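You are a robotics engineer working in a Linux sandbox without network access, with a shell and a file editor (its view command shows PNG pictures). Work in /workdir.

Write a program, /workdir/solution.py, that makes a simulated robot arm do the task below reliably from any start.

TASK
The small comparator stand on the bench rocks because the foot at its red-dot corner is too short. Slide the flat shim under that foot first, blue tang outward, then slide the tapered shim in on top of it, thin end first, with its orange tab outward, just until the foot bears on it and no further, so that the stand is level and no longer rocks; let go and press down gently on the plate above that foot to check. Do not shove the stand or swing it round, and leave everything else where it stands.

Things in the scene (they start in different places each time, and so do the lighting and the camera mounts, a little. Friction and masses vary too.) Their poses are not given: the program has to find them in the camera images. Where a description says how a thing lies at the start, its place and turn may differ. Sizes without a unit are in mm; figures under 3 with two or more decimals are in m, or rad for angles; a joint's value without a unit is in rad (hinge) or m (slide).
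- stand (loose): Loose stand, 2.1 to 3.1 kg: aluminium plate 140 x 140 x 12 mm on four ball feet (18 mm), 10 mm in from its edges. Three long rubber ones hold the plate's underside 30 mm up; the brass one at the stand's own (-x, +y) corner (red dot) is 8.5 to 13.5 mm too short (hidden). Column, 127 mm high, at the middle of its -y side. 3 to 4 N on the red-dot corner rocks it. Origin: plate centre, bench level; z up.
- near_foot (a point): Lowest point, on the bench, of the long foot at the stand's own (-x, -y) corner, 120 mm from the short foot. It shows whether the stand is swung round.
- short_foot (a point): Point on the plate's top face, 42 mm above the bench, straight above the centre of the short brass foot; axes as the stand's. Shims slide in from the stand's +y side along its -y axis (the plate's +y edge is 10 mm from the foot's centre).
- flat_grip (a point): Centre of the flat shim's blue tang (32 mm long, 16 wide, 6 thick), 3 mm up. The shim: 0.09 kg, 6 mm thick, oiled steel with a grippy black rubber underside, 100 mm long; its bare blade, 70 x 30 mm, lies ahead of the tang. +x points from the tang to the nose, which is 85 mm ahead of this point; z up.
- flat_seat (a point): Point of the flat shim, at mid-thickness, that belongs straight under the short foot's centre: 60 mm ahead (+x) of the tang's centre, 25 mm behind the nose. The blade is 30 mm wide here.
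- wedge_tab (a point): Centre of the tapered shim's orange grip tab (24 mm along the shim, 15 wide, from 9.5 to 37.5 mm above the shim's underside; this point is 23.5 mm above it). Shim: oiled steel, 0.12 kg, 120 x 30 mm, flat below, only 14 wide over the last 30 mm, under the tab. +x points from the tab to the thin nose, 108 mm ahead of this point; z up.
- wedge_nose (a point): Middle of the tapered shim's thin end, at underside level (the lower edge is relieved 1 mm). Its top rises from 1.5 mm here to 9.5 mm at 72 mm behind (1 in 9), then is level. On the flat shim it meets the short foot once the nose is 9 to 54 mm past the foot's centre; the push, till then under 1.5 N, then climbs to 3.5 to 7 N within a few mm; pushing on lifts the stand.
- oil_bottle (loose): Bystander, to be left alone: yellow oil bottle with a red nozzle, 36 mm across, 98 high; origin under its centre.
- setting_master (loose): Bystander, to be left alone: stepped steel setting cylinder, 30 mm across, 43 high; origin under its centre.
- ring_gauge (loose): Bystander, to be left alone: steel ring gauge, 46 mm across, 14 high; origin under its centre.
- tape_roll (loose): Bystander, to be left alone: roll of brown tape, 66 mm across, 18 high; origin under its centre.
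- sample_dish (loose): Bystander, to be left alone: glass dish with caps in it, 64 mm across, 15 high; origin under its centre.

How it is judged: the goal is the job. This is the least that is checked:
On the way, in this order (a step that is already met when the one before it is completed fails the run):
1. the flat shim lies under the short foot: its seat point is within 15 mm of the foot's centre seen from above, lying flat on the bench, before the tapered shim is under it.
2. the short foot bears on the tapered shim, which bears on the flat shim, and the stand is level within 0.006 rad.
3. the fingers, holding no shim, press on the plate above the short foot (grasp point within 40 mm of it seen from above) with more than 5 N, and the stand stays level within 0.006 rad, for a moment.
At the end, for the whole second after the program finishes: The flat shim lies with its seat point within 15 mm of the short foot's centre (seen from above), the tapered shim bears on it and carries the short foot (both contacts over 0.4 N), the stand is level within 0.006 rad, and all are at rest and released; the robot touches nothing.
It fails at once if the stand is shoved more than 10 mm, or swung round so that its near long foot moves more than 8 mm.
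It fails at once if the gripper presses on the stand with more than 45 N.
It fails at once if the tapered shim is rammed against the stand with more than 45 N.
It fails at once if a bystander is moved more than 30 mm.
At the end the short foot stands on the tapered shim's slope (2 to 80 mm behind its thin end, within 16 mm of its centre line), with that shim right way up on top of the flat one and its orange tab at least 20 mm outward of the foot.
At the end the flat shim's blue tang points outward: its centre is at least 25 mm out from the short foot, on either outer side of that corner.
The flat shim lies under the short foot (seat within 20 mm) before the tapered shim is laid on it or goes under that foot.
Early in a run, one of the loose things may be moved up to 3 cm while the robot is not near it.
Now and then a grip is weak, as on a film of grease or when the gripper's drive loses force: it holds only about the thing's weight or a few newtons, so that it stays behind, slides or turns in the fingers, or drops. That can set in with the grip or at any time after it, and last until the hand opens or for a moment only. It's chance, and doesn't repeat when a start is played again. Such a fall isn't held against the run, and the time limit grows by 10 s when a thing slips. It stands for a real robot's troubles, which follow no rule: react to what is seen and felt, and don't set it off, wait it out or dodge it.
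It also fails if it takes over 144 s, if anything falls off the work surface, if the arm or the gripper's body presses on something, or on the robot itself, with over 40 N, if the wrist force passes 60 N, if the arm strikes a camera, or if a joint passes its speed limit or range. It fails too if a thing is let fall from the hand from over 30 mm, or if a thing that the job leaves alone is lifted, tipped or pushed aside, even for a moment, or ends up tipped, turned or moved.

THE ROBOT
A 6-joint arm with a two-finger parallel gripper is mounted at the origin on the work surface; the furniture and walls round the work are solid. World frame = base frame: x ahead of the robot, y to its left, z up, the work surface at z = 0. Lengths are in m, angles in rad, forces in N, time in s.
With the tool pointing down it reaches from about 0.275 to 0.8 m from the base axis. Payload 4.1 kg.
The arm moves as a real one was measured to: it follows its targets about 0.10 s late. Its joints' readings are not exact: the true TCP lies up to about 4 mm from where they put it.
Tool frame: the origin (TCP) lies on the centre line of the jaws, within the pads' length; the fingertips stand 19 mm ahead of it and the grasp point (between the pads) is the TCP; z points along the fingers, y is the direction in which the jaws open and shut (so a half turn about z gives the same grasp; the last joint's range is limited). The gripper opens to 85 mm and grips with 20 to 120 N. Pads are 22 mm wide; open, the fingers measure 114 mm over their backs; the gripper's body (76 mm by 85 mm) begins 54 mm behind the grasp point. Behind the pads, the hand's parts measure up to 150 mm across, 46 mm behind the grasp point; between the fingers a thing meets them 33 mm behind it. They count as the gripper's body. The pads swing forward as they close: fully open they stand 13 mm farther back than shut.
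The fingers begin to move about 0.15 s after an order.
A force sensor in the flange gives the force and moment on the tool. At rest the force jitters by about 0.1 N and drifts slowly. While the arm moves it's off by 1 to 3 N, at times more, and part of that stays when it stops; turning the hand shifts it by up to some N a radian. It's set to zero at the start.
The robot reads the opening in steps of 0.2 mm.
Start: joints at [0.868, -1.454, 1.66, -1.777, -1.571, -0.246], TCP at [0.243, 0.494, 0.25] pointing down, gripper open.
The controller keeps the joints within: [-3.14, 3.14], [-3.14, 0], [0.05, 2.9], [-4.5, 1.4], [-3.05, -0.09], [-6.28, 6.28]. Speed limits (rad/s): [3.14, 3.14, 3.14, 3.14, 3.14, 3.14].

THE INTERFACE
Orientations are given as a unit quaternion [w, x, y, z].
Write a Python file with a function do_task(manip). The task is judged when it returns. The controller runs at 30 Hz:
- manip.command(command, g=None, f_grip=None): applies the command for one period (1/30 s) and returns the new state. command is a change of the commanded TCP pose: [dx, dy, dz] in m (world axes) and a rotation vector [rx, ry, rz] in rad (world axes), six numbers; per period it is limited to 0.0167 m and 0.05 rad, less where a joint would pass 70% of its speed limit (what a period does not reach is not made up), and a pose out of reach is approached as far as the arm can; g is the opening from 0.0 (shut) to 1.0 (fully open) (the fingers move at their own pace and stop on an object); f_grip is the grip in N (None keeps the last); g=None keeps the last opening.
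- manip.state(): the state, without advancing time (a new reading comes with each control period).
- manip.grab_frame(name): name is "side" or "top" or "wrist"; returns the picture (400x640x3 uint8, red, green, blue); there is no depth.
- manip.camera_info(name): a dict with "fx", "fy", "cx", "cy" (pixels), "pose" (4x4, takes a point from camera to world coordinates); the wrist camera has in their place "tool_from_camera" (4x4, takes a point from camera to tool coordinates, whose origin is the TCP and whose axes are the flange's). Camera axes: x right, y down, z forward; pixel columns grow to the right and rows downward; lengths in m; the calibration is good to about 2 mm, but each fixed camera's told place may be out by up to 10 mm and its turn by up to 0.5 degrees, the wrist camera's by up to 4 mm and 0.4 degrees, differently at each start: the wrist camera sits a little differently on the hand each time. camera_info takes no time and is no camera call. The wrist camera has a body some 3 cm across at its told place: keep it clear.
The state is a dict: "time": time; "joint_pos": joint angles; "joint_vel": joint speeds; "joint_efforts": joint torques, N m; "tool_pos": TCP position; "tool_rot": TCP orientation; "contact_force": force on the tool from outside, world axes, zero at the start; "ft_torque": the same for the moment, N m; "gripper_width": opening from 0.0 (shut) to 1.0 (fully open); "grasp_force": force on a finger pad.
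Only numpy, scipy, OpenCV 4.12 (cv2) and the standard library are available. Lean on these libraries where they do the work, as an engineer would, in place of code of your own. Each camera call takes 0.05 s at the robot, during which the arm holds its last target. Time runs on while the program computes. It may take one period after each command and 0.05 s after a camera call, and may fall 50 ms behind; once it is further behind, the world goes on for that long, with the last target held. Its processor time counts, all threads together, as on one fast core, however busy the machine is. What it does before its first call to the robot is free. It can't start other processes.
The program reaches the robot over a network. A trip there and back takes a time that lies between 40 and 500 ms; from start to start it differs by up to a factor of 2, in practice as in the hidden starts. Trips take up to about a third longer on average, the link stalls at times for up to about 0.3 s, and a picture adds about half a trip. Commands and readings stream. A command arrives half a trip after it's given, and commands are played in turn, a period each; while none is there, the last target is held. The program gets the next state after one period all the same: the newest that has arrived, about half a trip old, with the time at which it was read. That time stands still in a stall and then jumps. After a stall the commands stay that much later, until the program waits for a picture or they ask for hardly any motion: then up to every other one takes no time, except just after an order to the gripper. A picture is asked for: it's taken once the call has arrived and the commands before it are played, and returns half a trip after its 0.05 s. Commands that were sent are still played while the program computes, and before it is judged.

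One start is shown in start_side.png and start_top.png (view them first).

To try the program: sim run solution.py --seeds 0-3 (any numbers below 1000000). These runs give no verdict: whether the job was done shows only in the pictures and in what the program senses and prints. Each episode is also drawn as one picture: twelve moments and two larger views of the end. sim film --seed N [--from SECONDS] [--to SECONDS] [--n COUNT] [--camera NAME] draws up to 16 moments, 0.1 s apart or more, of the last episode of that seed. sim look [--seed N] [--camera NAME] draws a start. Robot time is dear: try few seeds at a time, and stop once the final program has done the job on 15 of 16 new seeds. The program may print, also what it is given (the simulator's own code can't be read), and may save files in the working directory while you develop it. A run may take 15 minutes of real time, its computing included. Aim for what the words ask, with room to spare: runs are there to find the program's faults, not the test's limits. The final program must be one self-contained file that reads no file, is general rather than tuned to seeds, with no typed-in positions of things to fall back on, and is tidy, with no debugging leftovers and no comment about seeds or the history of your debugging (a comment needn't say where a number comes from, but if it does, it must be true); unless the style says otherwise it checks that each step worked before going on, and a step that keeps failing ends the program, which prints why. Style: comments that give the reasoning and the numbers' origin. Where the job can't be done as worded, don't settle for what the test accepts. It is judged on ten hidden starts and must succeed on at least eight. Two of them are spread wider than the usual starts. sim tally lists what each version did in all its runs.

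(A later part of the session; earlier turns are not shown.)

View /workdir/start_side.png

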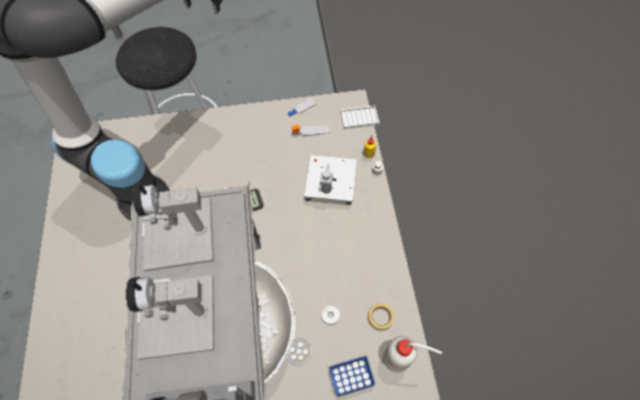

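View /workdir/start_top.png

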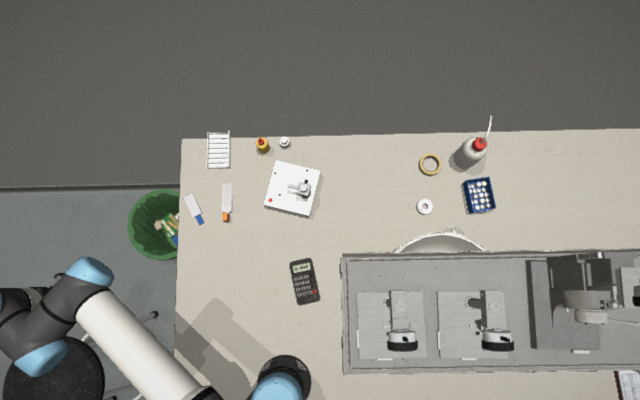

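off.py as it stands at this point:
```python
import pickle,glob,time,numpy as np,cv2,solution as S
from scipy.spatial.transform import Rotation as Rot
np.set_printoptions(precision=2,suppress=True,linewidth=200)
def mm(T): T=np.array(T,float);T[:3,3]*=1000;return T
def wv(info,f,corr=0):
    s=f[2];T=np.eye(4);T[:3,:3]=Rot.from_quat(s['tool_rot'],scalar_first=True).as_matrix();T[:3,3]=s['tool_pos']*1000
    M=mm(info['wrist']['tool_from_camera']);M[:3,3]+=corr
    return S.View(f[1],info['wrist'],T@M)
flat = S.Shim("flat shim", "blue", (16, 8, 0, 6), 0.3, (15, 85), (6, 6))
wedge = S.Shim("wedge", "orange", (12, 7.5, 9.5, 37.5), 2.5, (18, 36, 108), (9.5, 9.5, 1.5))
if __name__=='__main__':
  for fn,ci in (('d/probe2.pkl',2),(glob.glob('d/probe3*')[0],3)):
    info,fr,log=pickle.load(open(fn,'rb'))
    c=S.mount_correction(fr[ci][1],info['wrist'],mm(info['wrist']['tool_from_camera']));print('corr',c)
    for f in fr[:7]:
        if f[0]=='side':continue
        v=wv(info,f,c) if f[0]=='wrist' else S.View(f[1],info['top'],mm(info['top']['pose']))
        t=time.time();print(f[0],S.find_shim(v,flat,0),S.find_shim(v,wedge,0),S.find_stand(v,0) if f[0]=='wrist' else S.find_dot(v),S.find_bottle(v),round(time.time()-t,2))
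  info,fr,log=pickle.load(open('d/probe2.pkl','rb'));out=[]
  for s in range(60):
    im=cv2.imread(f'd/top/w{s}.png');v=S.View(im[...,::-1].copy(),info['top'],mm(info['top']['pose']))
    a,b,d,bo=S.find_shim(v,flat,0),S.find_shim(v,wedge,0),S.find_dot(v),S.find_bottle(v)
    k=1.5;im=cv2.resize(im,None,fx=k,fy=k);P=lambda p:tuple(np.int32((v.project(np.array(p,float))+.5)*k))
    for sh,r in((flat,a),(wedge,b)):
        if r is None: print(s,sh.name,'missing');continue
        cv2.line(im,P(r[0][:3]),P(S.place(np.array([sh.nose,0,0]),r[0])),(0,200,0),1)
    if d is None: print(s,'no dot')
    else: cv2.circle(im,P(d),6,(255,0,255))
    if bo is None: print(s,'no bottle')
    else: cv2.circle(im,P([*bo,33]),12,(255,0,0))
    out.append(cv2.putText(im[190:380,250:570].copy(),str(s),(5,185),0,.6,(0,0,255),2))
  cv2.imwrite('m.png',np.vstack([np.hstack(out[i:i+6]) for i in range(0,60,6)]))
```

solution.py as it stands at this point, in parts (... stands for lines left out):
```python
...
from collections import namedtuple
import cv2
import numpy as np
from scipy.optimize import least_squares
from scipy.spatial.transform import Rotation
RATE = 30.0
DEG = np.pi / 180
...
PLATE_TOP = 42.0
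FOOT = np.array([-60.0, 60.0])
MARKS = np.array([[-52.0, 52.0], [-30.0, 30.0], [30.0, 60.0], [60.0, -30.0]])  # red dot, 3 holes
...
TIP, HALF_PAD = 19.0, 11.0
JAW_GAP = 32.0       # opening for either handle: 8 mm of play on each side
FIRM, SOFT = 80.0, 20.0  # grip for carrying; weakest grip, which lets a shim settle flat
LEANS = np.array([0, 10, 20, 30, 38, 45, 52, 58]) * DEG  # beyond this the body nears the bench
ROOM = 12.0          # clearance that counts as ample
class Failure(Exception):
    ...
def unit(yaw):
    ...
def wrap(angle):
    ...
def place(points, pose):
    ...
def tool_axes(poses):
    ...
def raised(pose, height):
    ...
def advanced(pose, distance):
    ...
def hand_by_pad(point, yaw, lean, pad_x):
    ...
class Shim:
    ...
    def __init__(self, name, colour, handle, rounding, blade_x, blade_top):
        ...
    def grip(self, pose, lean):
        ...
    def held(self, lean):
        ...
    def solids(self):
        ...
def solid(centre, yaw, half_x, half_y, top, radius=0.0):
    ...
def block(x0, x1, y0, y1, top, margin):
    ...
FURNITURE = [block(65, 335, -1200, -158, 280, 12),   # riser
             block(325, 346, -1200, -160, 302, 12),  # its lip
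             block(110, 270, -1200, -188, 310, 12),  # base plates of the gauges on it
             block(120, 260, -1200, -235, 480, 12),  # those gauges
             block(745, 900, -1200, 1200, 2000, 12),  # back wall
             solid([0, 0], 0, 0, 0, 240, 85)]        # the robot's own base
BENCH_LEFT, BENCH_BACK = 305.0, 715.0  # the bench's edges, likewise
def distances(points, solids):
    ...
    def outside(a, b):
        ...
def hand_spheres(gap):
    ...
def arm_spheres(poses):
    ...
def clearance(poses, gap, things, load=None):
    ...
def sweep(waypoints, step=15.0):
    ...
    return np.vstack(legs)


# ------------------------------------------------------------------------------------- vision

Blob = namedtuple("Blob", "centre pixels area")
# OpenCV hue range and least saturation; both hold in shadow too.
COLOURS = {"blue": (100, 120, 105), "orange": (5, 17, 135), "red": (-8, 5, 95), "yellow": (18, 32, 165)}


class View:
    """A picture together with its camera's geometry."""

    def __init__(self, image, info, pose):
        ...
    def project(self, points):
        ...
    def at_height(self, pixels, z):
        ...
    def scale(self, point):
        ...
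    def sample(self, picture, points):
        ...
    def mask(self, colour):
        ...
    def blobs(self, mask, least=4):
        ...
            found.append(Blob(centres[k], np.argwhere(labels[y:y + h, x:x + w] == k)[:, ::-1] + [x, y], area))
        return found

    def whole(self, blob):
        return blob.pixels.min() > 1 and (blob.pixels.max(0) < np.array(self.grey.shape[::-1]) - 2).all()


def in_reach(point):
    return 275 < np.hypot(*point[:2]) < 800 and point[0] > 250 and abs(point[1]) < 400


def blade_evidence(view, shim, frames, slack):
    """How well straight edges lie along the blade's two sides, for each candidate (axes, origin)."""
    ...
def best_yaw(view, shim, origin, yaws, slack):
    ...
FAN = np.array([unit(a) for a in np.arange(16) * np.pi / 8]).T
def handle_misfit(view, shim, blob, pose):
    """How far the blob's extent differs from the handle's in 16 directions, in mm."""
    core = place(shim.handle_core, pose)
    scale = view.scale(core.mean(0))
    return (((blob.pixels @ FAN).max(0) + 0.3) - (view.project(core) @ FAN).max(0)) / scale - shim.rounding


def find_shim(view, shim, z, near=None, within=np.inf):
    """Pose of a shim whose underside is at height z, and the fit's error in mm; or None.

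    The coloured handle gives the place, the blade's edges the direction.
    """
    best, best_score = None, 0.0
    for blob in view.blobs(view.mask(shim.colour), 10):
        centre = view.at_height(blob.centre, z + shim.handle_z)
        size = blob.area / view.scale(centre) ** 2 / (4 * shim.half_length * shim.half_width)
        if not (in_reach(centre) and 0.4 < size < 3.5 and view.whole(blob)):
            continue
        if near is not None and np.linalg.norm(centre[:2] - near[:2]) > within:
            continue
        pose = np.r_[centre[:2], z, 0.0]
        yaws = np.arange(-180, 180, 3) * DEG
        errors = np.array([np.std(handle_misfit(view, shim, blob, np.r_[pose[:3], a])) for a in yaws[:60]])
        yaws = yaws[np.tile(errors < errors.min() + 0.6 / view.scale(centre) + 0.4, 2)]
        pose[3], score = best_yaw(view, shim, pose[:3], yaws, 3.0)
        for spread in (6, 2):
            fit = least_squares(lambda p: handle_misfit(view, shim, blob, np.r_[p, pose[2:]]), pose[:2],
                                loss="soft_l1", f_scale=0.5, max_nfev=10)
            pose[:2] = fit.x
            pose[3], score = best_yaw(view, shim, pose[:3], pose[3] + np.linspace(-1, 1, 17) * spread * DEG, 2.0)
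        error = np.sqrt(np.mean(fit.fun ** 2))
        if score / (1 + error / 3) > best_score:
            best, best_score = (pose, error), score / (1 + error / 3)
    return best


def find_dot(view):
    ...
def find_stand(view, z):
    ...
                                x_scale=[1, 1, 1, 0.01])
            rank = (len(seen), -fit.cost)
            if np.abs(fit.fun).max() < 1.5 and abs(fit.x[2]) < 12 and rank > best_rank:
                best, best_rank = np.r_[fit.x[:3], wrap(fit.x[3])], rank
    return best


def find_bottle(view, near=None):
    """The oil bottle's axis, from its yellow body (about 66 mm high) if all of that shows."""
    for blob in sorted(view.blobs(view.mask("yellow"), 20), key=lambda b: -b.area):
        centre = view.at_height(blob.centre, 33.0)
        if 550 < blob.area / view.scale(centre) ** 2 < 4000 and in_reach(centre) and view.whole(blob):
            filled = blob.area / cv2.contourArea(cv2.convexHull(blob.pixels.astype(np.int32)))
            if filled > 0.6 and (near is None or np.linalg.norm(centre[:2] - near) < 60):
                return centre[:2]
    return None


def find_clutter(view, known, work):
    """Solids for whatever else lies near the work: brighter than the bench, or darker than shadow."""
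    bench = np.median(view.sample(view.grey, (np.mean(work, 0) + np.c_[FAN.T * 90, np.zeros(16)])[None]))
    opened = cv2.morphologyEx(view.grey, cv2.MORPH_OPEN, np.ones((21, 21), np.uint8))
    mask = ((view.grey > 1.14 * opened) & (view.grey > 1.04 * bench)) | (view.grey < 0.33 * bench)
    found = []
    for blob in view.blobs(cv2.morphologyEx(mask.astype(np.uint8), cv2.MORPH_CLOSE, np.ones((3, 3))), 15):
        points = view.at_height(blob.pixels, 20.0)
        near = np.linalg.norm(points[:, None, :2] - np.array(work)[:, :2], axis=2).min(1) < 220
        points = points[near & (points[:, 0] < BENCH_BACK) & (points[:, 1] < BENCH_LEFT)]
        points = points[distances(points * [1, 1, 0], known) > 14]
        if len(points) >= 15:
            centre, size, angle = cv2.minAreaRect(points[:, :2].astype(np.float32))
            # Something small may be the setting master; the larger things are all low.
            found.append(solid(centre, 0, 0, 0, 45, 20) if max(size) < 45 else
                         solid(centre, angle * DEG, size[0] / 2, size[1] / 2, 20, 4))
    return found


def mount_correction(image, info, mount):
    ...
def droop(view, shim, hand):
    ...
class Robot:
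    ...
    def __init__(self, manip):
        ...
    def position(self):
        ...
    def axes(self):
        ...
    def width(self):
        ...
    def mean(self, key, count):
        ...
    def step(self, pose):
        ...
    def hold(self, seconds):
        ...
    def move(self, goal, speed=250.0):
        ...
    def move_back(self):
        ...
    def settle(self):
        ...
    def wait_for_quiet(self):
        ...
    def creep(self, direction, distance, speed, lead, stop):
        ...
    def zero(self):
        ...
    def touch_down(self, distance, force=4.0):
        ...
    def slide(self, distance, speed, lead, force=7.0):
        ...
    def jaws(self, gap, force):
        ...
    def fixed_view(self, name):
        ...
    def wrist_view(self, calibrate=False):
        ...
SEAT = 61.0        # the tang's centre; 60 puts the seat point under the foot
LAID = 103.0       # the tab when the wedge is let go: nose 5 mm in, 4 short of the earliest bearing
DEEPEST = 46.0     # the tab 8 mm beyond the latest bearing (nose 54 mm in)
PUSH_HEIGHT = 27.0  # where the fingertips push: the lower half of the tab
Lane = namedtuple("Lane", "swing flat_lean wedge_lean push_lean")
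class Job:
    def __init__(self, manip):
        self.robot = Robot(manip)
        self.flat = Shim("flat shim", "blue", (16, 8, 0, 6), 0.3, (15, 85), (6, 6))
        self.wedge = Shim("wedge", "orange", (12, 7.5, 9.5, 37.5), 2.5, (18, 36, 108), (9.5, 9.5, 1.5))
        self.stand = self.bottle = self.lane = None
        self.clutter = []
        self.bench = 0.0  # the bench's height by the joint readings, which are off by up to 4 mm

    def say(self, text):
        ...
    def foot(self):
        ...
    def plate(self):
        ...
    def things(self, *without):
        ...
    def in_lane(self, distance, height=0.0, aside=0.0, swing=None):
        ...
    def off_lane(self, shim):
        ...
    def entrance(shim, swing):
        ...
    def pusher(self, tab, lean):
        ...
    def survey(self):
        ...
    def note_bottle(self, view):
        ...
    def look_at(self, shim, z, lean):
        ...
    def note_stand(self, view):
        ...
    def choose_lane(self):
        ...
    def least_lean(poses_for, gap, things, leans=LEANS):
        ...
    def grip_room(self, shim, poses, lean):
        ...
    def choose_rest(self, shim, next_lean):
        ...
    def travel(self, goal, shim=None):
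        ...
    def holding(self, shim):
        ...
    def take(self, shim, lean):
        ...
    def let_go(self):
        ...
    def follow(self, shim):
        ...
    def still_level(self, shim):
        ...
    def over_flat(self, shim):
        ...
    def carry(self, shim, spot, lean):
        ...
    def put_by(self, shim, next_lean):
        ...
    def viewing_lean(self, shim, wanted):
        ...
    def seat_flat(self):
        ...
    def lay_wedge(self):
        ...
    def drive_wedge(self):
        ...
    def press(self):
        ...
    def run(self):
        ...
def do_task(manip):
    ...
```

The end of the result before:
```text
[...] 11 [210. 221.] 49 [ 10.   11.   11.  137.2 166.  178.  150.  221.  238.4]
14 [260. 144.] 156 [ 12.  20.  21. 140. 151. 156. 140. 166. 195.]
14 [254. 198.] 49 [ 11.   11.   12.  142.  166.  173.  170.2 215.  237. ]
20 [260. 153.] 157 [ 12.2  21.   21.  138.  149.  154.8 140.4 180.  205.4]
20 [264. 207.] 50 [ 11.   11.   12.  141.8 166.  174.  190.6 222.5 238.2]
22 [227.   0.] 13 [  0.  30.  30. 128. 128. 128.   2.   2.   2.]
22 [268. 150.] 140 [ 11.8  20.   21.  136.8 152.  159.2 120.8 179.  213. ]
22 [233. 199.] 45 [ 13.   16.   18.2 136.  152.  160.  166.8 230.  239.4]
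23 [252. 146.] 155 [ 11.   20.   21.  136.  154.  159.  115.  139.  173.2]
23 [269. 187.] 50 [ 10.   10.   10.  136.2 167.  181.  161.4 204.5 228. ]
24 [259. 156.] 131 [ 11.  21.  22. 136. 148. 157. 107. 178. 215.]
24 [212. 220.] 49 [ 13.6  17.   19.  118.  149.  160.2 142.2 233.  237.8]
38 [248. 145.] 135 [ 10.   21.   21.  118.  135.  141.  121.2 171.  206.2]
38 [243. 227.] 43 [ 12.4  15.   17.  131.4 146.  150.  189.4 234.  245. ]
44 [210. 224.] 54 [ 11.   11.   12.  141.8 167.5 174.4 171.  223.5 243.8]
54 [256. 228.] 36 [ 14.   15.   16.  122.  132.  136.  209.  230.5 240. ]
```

```bash
cd /workdir; python3 - <<'E'
import re
s=open('solution.py').read()
s=s.replace('''COLOURS = {"blue": (100, 120, 105), "orange": (5, 17, 135), "red": (-8, 5, 95), "yellow": (18, 32, 165)}''',
'''COLOURS = {"blue": (100, 120, 95), "orange": (5, 20, 115), "red": (-8, 5, 95), "yellow": (19, 32, 115)}''')
s=s.replace('''    """How far the blob's extent differs from the handle's in 16 directions, in mm."""
    core = place(shim.handle_core, pose)
    scale = view.scale(core.mean(0))
    return (((blob.pixels @ FAN).max(0) + 0.3) - (view.project(core) @ FAN).max(0)) / scale - shim.rounding
''','''    """How far the blob's extent differs from the handle's in 16 directions, in mm.

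    The mean is taken out, since the colour threshold moves the whole outline in or out.
    """
    core = place(shim.handle_core, pose)
    misfit = ((blob.pixels @ FAN).max(0) - (view.project(core) @ FAN).max(0)) / view.scale(core.mean(0))
    return misfit - misfit.mean()
''')
s=s.replace('''        pose = np.r_[centre[:2], z, 0.0]
''','''        # A handle has bare bench or steel round it, unlike the bottle's neck or the litter in the bin.
        coloured = [np.mean(view.sample(view.hsv, (centre + np.c_[FAN.T * r, np.zeros(16)])[None])[..., 1] > 85)
                    for r in (25, 35)]
        if np.mean(coloured) > 0.4 or (view.mask("yellow")[box(blob, 3)].sum() > 0.6 * blob.area):
            continue
        pose = np.r_[centre[:2], z, 0.0]
''')
s=s.replace('''def in_reach(point):''','''def box(blob, margin):
    """Index of the picture's part that holds a blob."""
    low, high = np.maximum(blob.pixels.min(0) - margin, 0), blob.pixels.max(0) + margin + 1
    return np.s_[low[1]:high[1], low[0]:high[0]]


def in_reach(point):''')
s=s.replace('''            if filled > 0.6 and (near is None or np.linalg.norm(centre[:2] - near) < 60):
''','''            # Its red nozzle, or else where it was before, tells it from the roll of tape.
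            known = view.mask("red")[box(blob, 2)].any() if near is None else np.linalg.norm(centre[:2] - near) < 60
            if known and filled > 0.5:
''')
s=s.replace('(16, 8, 0, 6), 0.3','(15, 8, 0, 6), 0.3')
open('solution.py','w').write(s)
E
sed -i 's/(16, 8, 0, 6)/(15, 8, 0, 6)/' off.py; python3 off.py
```

View /workdir/m.png

```text
corr [ 3.13 -0.89  3.5 ]
top (array([522.23,  59.4 ,   0.  ,   0.  ]), np.float64(1.0946492866382196)) (array([503.91, 207.25,   0.  ,   0.4 ]), np.float64(1.029305288929728)) [ 509.82 -107.66   42.  ] [687.83  96.54] 0.03
wrist (array([517.08,  58.84,   0.  ,   0.01]), np.float64(0.4654635950571452)) (array([499.1 , 206.98,   0.  ,   0.39]), np.float64(0.35337916709498435)) None None 0.03
wrist None None [ 523.29 -180.31   -0.1    -0.54] None 0.01
top (array([413.27, 329.18,   0.  ,   0.47]), np.float64(3.1189634074734123)) (array([503.54, 207.29,   0.  ,   0.4 ]), np.float64(1.229965641278675)) [ 510.3  -107.32   42.  ] [687.34  96.59] 0.02
wrist None None [ 523.72 -179.81    2.9    -0.53] None 0.01
corr [2.65 2.99 2.73]
top (array([448.86, 176.08,   0.  ,   0.  ]), np.float64(0.9252635545049125)) (array([425.45,  99.08,   0.  ,  -0.48]), np.float64(0.9605219517809712)) [ 436.65 -142.5    42.  ] [672.16 124.86] 0.02
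wrist None None None None 0.01
wrist (array([458.88, 164.68,   0.  ,  -0.  ]), np.float64(0.3153238696830276)) (array([434.77,  86.88,   0.  ,  -0.51]), np.float64(0.3237129934900978)) None None 0.02
wrist None None [ 503.35 -202.24    0.28    0.12] None 0.01
wrist (array([449.85, 143.48,   0.  ,   0.  ]), np.float64(0.2033030512834155)) (array([434.42,  84.19,   0.  ,  -0.5 ]), np.float64(0.21329019971023713)) None None 0.03
6 no bottle
21 no bottle
34 no bottle
35 no bottle
42 no bottle
54 no bottle
59 no bottle
```

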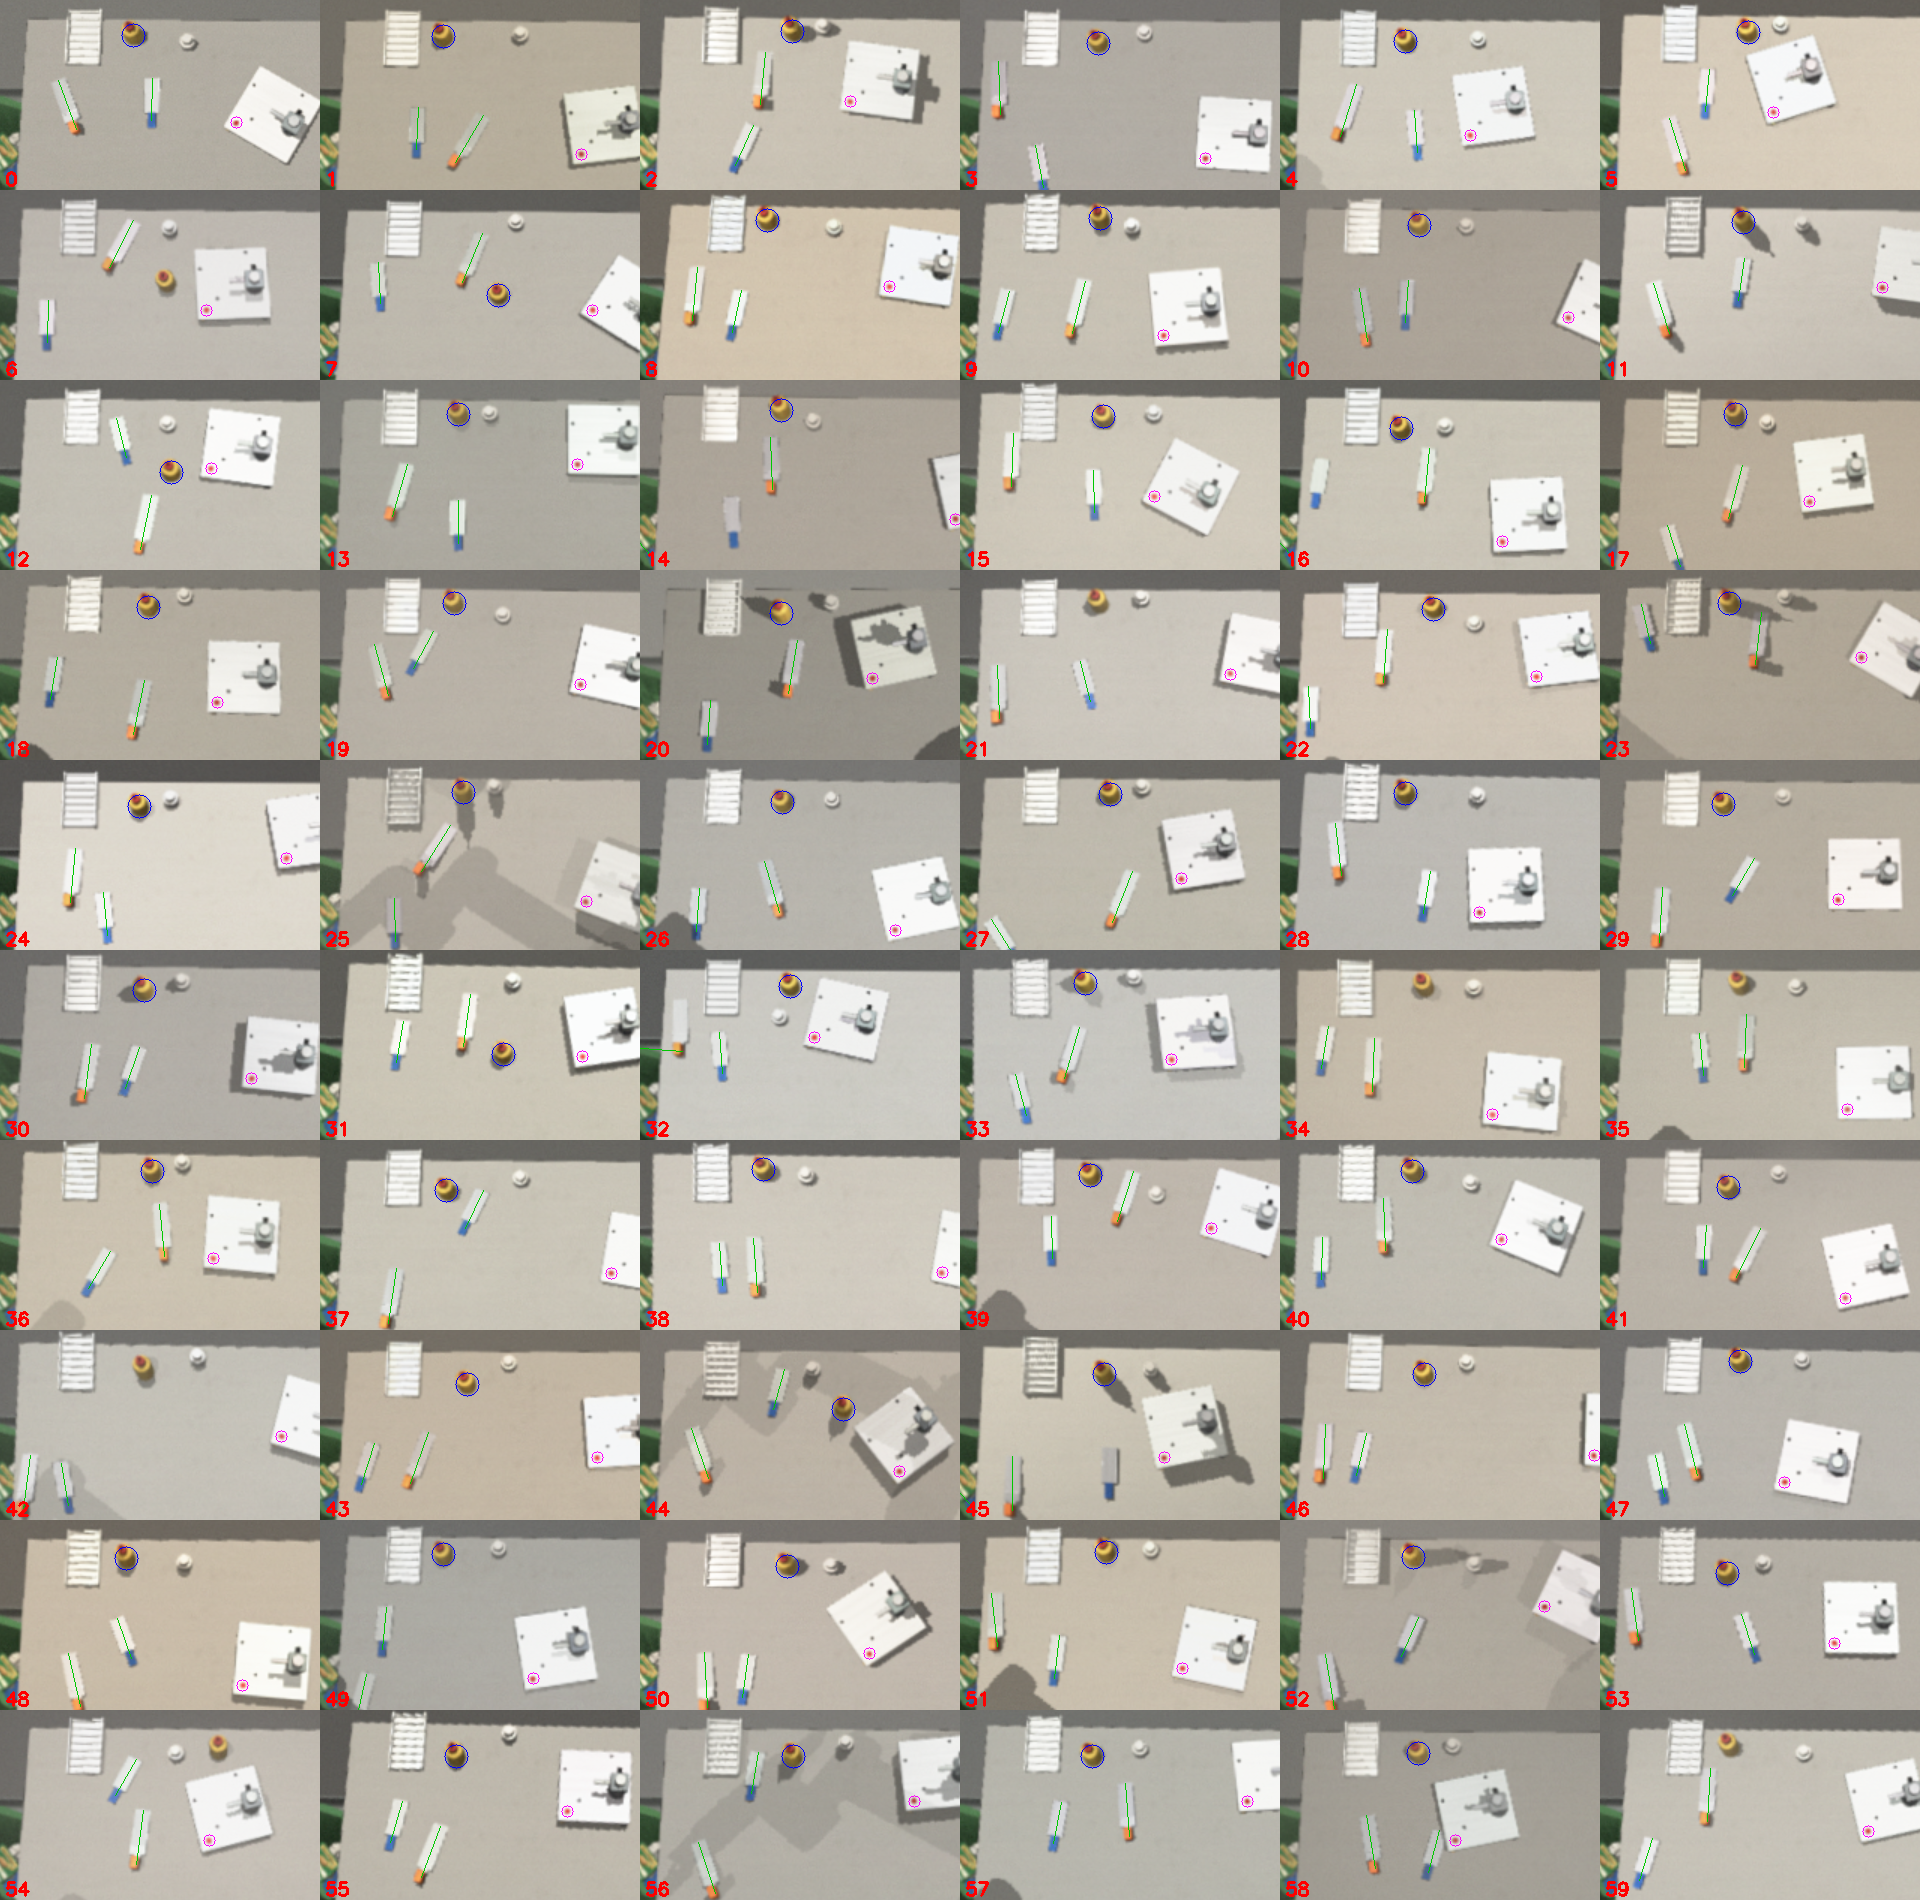

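```bash
cd /workdir; python3 - <<'E'
s=open('solution.py').read()
s=s.replace('''"yellow": (19, 32, 115)}''','''"yellow": (19, 32, 115),
           "warm": (-8, 32, 105)}''')
a=s.index('def find_bottle');b=s.index('def find_clutter')
s=s[:a]+'''def find_bottle(view, near=None):
    """The oil bottle's axis, if all of it shows: a solid, mainly yellow patch (the tape is a ring)."""
    yellow = view.mask("yellow")
    for blob in sorted(view.blobs(view.mask("warm"), 20), key=lambda b: -b.area):
        centre = view.at_height(blob.centre, 38.0)  # the middle of its silhouette
        if 850 < blob.area / view.scale(centre) ** 2 < 4000 and in_reach(centre) and view.whole(blob):
            filled = blob.area / cv2.contourArea(cv2.convexHull(blob.pixels.astype(np.int32)))
            if filled > 0.85 and yellow[tuple(blob.pixels.T[::-1])].mean() > 0.35 and \\
                    (near is None or np.linalg.norm(centre[:2] - near) < 60):
                return centre[:2]
    return None


'''+s[b:]
s=s.replace('''        yaws = yaws[np.tile(errors < errors.min() + 0.6 / view.scale(centre) + 0.4, 2)]
''','''        on_bench = centre[1] + 70 * np.sin(yaws) < max(BENCH_LEFT + 25, centre[1] + 20)
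        yaws = yaws[np.tile(errors < errors.min() + 0.6 / view.scale(centre) + 0.4, 2) & on_bench]
''')
s=s.replace('''        if score / (1 + error / 3) > best_score:
            best, best_score = (pose, error), score / (1 + error / 3)
''','''        score /= (1 + error ** 2 / 2) * (1 + max(0, centre[1] - BENCH_LEFT) / 10)
        if score > best_score:
            best, best_score = (pose, error), score
''')
open('solution.py','w').write(s)
E
python3 off.py | tail -n +13
cat > plan.py <<'E'
from off import *
import sys
info,fr,log=pickle.load(open('d/probe2.pkl','rb'));out=[]
class M:
    def state(s): return fr[0][2]
    def camera_info(s,n): return info[n]
def setup(s):
    im=cv2.imread(f'd/top/w{s}.png');v=S.View(im[...,::-1].copy(),info['top'],mm(info['top']['pose']));v.eye=v.eye+[-4,1.5,0]
    j=S.Job(M());j.flat.pose=S.find_shim(v,j.flat,0)[0];j.wedge.pose=S.find_shim(v,j.wedge,0)[0];j.bottle=S.find_bottle(v);d=S.find_dot(v)
    best=[]
    for a in np.arange(-60,60)*S.DEG:
        p=np.r_[0,0,0,a];p[:2]=(d-S.place(np.r_[S.MARKS[0],0],p))[:2];t=np.linspace(-60,60,20)
        f=lambda r:v.sample(v.grey,S.place(np.vstack([np.c_[t,0*t+r,0*t+42],np.c_[0*t-r,t,0*t+42],np.c_[0*t+r,t,0*t+42]]),p)[None]).mean()
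        best.append((f(64)-f(76),p))
    j.stand=max(best,key=lambda b:b[0])[1]
    j.clutter=S.find_clutter(v,j.things()+S.FURNITURE,[j.stand[:3],j.flat.pose[:3],j.wedge.pose[:3]])
    return j,v,im
if __name__=='__main__':
  for s in range(60):
    j,v,im=setup(s);t=time.time();print(s,j.foot().round(),round(j.stand[3]/S.DEG),end='')
    k=1.5;im=cv2.resize(im,None,fx=k,fy=k);P=lambda p:tuple(np.int32((v.project(np.array(p,float))+.5)*k))
    try:
        j.choose_lane();t1=time.time()-t
        sp,ln=j.choose_rest(j.flat,j.lane.flat_lean)
        cv2.line(im,P(j.in_lane(0)[:3]),P(j.in_lane(140)[:3]),(0,0,255));cv2.circle(im,P(sp[:3]),3,(255,0,0),-1)
        print('       rest %.0f lean %.0f pickroom %.0f wedge room %.0f  t %.2f %.2f'%(np.linalg.norm(sp[:2]-j.foot()),ln/S.DEG,j.grip_room(j.flat,[j.flat.pose,sp],ln).min(),j.grip_room(j.wedge,[j.wedge.pose],j.lane.wedge_lean)[0],t1,time.time()-t))
    except S.Failure as e: print(e)
    for c in j.things():
        q=S.place(np.array([[a*(c[3]+c[6]),b*(c[4]+c[6]),20] for a,b in((1,1),(1,-1),(-1,-1),(-1,1))]),np.array([c[0],c[1],0,c[2]]))
        cv2.polylines(im,[np.array([P(x) for x in q])],True,(0,160,0) if c in j.clutter else (200,100,100))
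    out.append(cv2.putText(im[190:390,260:580].copy(),str(s),(5,185),0,.6,(0,0,255),2))
  cv2.imwrite('m.png',np.vstack([np.hstack(out[i:i+6]) for i in range(0,60,6)]))
E
python3 plan.py | paste - -
```

View /workdir/m.png

```text
54 no bottle
0 [503. -95.] -30   0.5 s  lane swung 0 deg, leans 10, 0 and 20 deg, room 20 mm	       rest 111 lean 0 pickroom 25 wedge room 78  t 0.01 0.02
1 [ 437. -146.] 7   0.5 s  lane swung 0 deg, leans 30, 20 and 30 deg, room 24 mm	       rest 136 lean 10 pickroom 20 wedge room 78  t 0.00 0.02
2 [540. -47.] -7   0.5 s  lane swung 0 deg, leans 0, 0 and 20 deg, room 30 mm	       rest 111 lean 0 pickroom 30 wedge room 68  t 0.00 0.02
3 [ 429. -114.] -3   0.5 s  lane swung 0 deg, leans 20, 10 and 20 deg, room 16 mm	       rest 111 lean 10 pickroom 24 wedge room 78  t 0.00 0.02
4 [473. -11.] 8   0.5 s  lane swung 0 deg, leans 0, 0 and 20 deg, room 28 mm	       rest 111 lean 0 pickroom 41 wedge room 78  t 0.00 0.02
5 [517.  20.] 18   0.5 s  lane swung 0 deg, leans 0, 0 and 20 deg, room 35 mm	       rest 111 lean 0 pickroom 27 wedge room 78  t 0.00 0.02
6 [503. -41.] 3   0.5 s  lane swung 0 deg, leans 52, 0 and 20 deg, room 13 mm	       rest 111 lean 0 pickroom 17 wedge room 7  t 0.00 0.02
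7 [ 509. -165.] -32   0.5 s  lane swung -16 deg, leans 20, 10 and 20 deg, room 14 mm	       rest 137 lean 0 pickroom 13 wedge room 4  t 0.02 0.04
8 [ 551. -122.] -9   0.5 s  lane swung 0 deg, leans 10, 0 and 20 deg, room 16 mm	       rest 111 lean 0 pickroom 20 wedge room 78  t 0.00 0.02
9 [453. -36.] 5   0.5 s  lane swung 0 deg, leans 10, 0 and 20 deg, room 27 mm	       rest 111 lean 0 pickroom 32 wedge room 78  t 0.00 0.02
10 [ 492. -195.] -25   0.5 s  lane swung 0 deg, leans 30, 20 and 30 deg, room 12 mm	       rest 111 lean 20 pickroom 22 wedge room 78  t 0.00 0.02
11 [ 549. -185.] -8   0.5 s  lane swung 0 deg, leans 30, 20 and 20 deg, room 13 mm	       rest 161 lean 0 pickroom 14 wedge room 78  t 0.00 0.02
12 [567. -48.] -7   0.5 s  lane swung 64 deg, leans 20, 10 and 20 deg, room 13 mm	       rest 111 lean 10 pickroom 15 wedge room 57  t 0.05 0.07
13 [ 574. -138.] -1   0.5 s  lane swung 0 deg, leans 10, 0 and 20 deg, room 12 mm	       rest 111 lean 0 pickroom 16 wedge room 78  t 0.00 0.02
14 [ 465. -251.] 11   0.5 s  lane swung 0 deg, leans 58, 52 and 58 deg, room 15 mm	       rest 111 lean 45 pickroom 24 wedge room 52  t 0.00 0.02
15 [514. -14.] -27   0.5 s  lane swung 0 deg, leans 0, 0 and 20 deg, room 35 mm	       rest 111 lean 0 pickroom 40 wedge room 73  t 0.00 0.02
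16 [423. -72.] 2   0.5 s  lane swung 0 deg, leans 10, 0 and 20 deg, room 16 mm	       rest 111 lean 0 pickroom 23 wedge room 60  t 0.00 0.02
17 [499. -48.] 7   0.5 s  lane swung 16 deg, leans 10, 0 and 20 deg, room 12 mm	       rest 111 lean 0 pickroom 15 wedge room 72  t 0.02 0.04
18 [479. -61.] 0   0.5 s  lane swung 24 deg, leans 10, 0 and 20 deg, room 13 mm	       rest 111 lean 0 pickroom 15 wedge room 60  t 0.03 0.05
19 [ 516. -142.] -13   0.5 s  lane swung 0 deg, leans 20, 10 and 20 deg, room 22 mm	       rest 136 lean 0 pickroom 14 wedge room 78  t 0.01 0.02
20 [525. -92.] 12   0.5 s  lane swung -8 deg, leans 10, 10 and 20 deg, room 14 mm	       rest 111 lean 0 pickroom 14 wedge room 44  t 0.01 0.03
21 [ 537. -162.] -11   0.5 s  lane swung 0 deg, leans 20, 10 and 20 deg, room 15 mm	       rest 111 lean 10 pickroom 21 wedge room 78  t 0.01 0.03
22 [ 529. -137.] 8   0.5 s  lane swung 0 deg, leans 30, 20 and 20 deg, room 13 mm	       rest 161 lean 0 pickroom 15 wedge room 69  t 0.01 0.03
23 [ 573. -144.] -31   0.5 s  lane swung 8 deg, leans 10, 0 and 20 deg, room 25 mm	       rest 111 lean 20 pickroom 2 wedge room 56  t 0.01 0.03
24 [ 545. -196.] 8   0.5 s  lane swung 0 deg, leans 38, 30 and 38 deg, room 21 mm	       rest 136 lean 20 pickroom 22 wedge room 78  t 0.00 0.02
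25 [ 465. -152.] -21no lane to the short foot is free	26 [ 406. -136.] 12   0.5 s  lane swung 0 deg, leans 30, 20 and 20 deg, room 14 mm
       rest 111 lean 10 pickroom 13 wedge room 36  t 0.01 0.02	27 [504. -71.] 10   0.5 s  lane swung 40 deg, leans 20, 10 and 20 deg, room 7 mm
       rest 161 lean 0 pickroom 12 wedge room 45  t 0.06 0.08	28 [441. -28.] 2   0.5 s  lane swung 0 deg, leans 0, 0 and 20 deg, room 18 mm
       rest 111 lean 0 pickroom 46 wedge room 78  t 0.00 0.02	29 [ 465. -101.] 0   0.5 s  lane swung 0 deg, leans 20, 10 and 20 deg, room 23 mm
       rest 136 lean 0 pickroom 17 wedge room 78  t 0.00 0.02	30 [ 488. -127.] -6   0.5 s  lane swung 0 deg, leans 20, 20 and 20 deg, room 14 mm
       rest 111 lean 10 pickroom 19 wedge room 78  t 0.00 0.02	31 [ 528. -150.] 9   0.5 s  lane swung 24 deg, leans 38, 30 and 38 deg, room 13 mm
       rest 161 lean 10 pickroom 12 wedge room 7  t 0.03 0.05	32 [569.  23.] -12   0.5 s  lane swung 16 deg, leans 45, 0 and 20 deg, room 13 mm
       rest 111 lean 0 pickroom 28 wedge room 61  t 0.02 0.04	33 [524. -51.] 5   0.5 s  lane swung 0 deg, leans 0, 0 and 20 deg, room 12 mm
       rest 111 lean 0 pickroom 48 wedge room 78  t 0.00 0.02	34 [418. -52.] -5   0.5 s  lane swung 0 deg, leans 10, 0 and 20 deg, room 28 mm
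       rest 111 lean 0 pickroom 36 wedge room 78  t 0.00 0.02	35 [ 427. -119.] 1   0.5 s  lane swung 0 deg, leans 20, 10 and 20 deg, room 14 mm
       rest 111 lean 10 pickroom 22 wedge room 48  t 0.01 0.02	36 [507. -53.] -4   0.5 s  lane swung 32 deg, leans 58, 0 and 20 deg, room 14 mm
       rest 111 lean 0 pickroom 25 wedge room 33  t 0.03 0.05	37 [ 479. -202.] -9   0.5 s  lane swung 0 deg, leans 38, 30 and 38 deg, room 15 mm
       rest 136 lean 20 pickroom 18 wedge room 78  t 0.00 0.02	38 [ 481. -222.] -11   0.5 s  lane swung 0 deg, leans 45, 38 and 38 deg, room 14 mm
       rest 111 lean 30 pickroom 14 wedge room 67  t 0.00 0.02	39 [ 569. -124.] -17   0.5 s  lane swung 16 deg, leans 10, 0 and 20 deg, room 14 mm
       rest 111 lean 0 pickroom 14 wedge room 42  t 0.02 0.04	40 [547. -66.] -22   0.5 s  lane swung 0 deg, leans 0, 0 and 20 deg, room 24 mm
       rest 111 lean 0 pickroom 31 wedge room 78  t 0.00 0.02	41 [ 429. -116.] 14   0.5 s  lane swung 0 deg, leans 20, 10 and 20 deg, room 15 mm
       rest 111 lean 10 pickroom 15 wedge room 70  t 0.00 0.02	42 [ 532. -183.] -16   0.5 s  lane swung 0 deg, leans 30, 20 and 20 deg, room 15 mm
       rest 161 lean 0 pickroom 16 wedge room 78  t 0.00 0.02	43 [ 488. -177.] 3   0.5 s  lane swung 0 deg, leans 38, 30 and 38 deg, room 26 mm
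       rest 161 lean 10 pickroom 14 wedge room 78  t 0.00 0.02	44 [ 459. -148.] 37   0.5 s  lane swung -8 deg, leans 30, 20 and 30 deg, room 12 mm
       rest 111 lean 20 pickroom 20 wedge room 78  t 0.01 0.03	45 [487. -39.] 13   0.5 s  lane swung 0 deg, leans 10, 0 and 20 deg, room 35 mm
       rest 111 lean 0 pickroom 38 wedge room 78  t 0.00 0.02	46 [ 493. -246.] -4   0.5 s  lane swung 0 deg, leans 52, 45 and 52 deg, room 20 mm
       rest 241 lean 10 pickroom 13 wedge room 78  t 0.00 0.02	47 [443.   2.] -10   0.5 s  lane swung 0 deg, leans 0, 0 and 20 deg, room 21 mm
       rest 111 lean 0 pickroom 23 wedge room 78  t 0.00 0.02	48 [ 417. -109.] -5   0.5 s  lane swung 0 deg, leans 20, 10 and 20 deg, room 19 mm
       rest 136 lean 0 pickroom 14 wedge room 78  t 0.00 0.02	49 [427. -55.] 9   0.5 s  lane swung 0 deg, leans 10, 0 and 20 deg, room 27 mm
       rest 111 lean 0 pickroom 35 wedge room 78  t 0.00 0.02	50 [473. -90.] 34   0.5 s  lane swung 0 deg, leans 20, 10 and 20 deg, room 19 mm
       rest 136 lean 0 pickroom 14 wedge room 78  t 0.00 0.02	51 [451. -70.] -12   0.5 s  lane swung 0 deg, leans 10, 0 and 20 deg, room 12 mm
       rest 111 lean 0 pickroom 21 wedge room 78  t 0.00 0.02	52 [ 574. -150.] -27   0.5 s  lane swung 0 deg, leans 10, 0 and 20 deg, room 14 mm
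       rest 111 lean 0 pickroom 29 wedge room 78  t 0.00 0.03	53 [498. -94.] -1   0.5 s  lane swung 0 deg, leans 20, 10 and 20 deg, room 35 mm
       rest 136 lean 0 pickroom 28 wedge room 78  t 0.00 0.02	54 [480. -48.] 15   0.5 s  lane swung 32 deg, leans 10, 10 and 20 deg, room 14 mm
       rest 111 lean 0 pickroom 17 wedge room 61  t 0.03 0.05	55 [ 540. -119.] -3   0.5 s  lane swung 0 deg, leans 20, 10 and 20 deg, room 39 mm
       rest 111 lean 0 pickroom 15 wedge room 78  t 0.00 0.02	56 [ 560. -172.] 6   0.5 s  lane swung 0 deg, leans 30, 20 and 30 deg, room 28 mm
       rest 136 lean 10 pickroom 20 wedge room 78  t 0.00 0.02	57 [ 560. -197.] 4   0.5 s  lane swung 0 deg, leans 30, 20 and 30 deg, room 12 mm
       rest 111 lean 20 pickroom 21 wedge room 6  t 0.00 0.02	58 [482.  17.] 11   0.5 s  lane swung 0 deg, leans 0, 0 and 20 deg, room 15 mm
       rest 111 lean 0 pickroom 16 wedge room 78  t 0.00 0.02	59 [ 500. -161.] 14   0.5 s  lane swung 0 deg, leans 38, 30 and 30 deg, room 17 mm
       rest 111 lean 20 pickroom 16 wedge room 72  t 0.00 0.02
```

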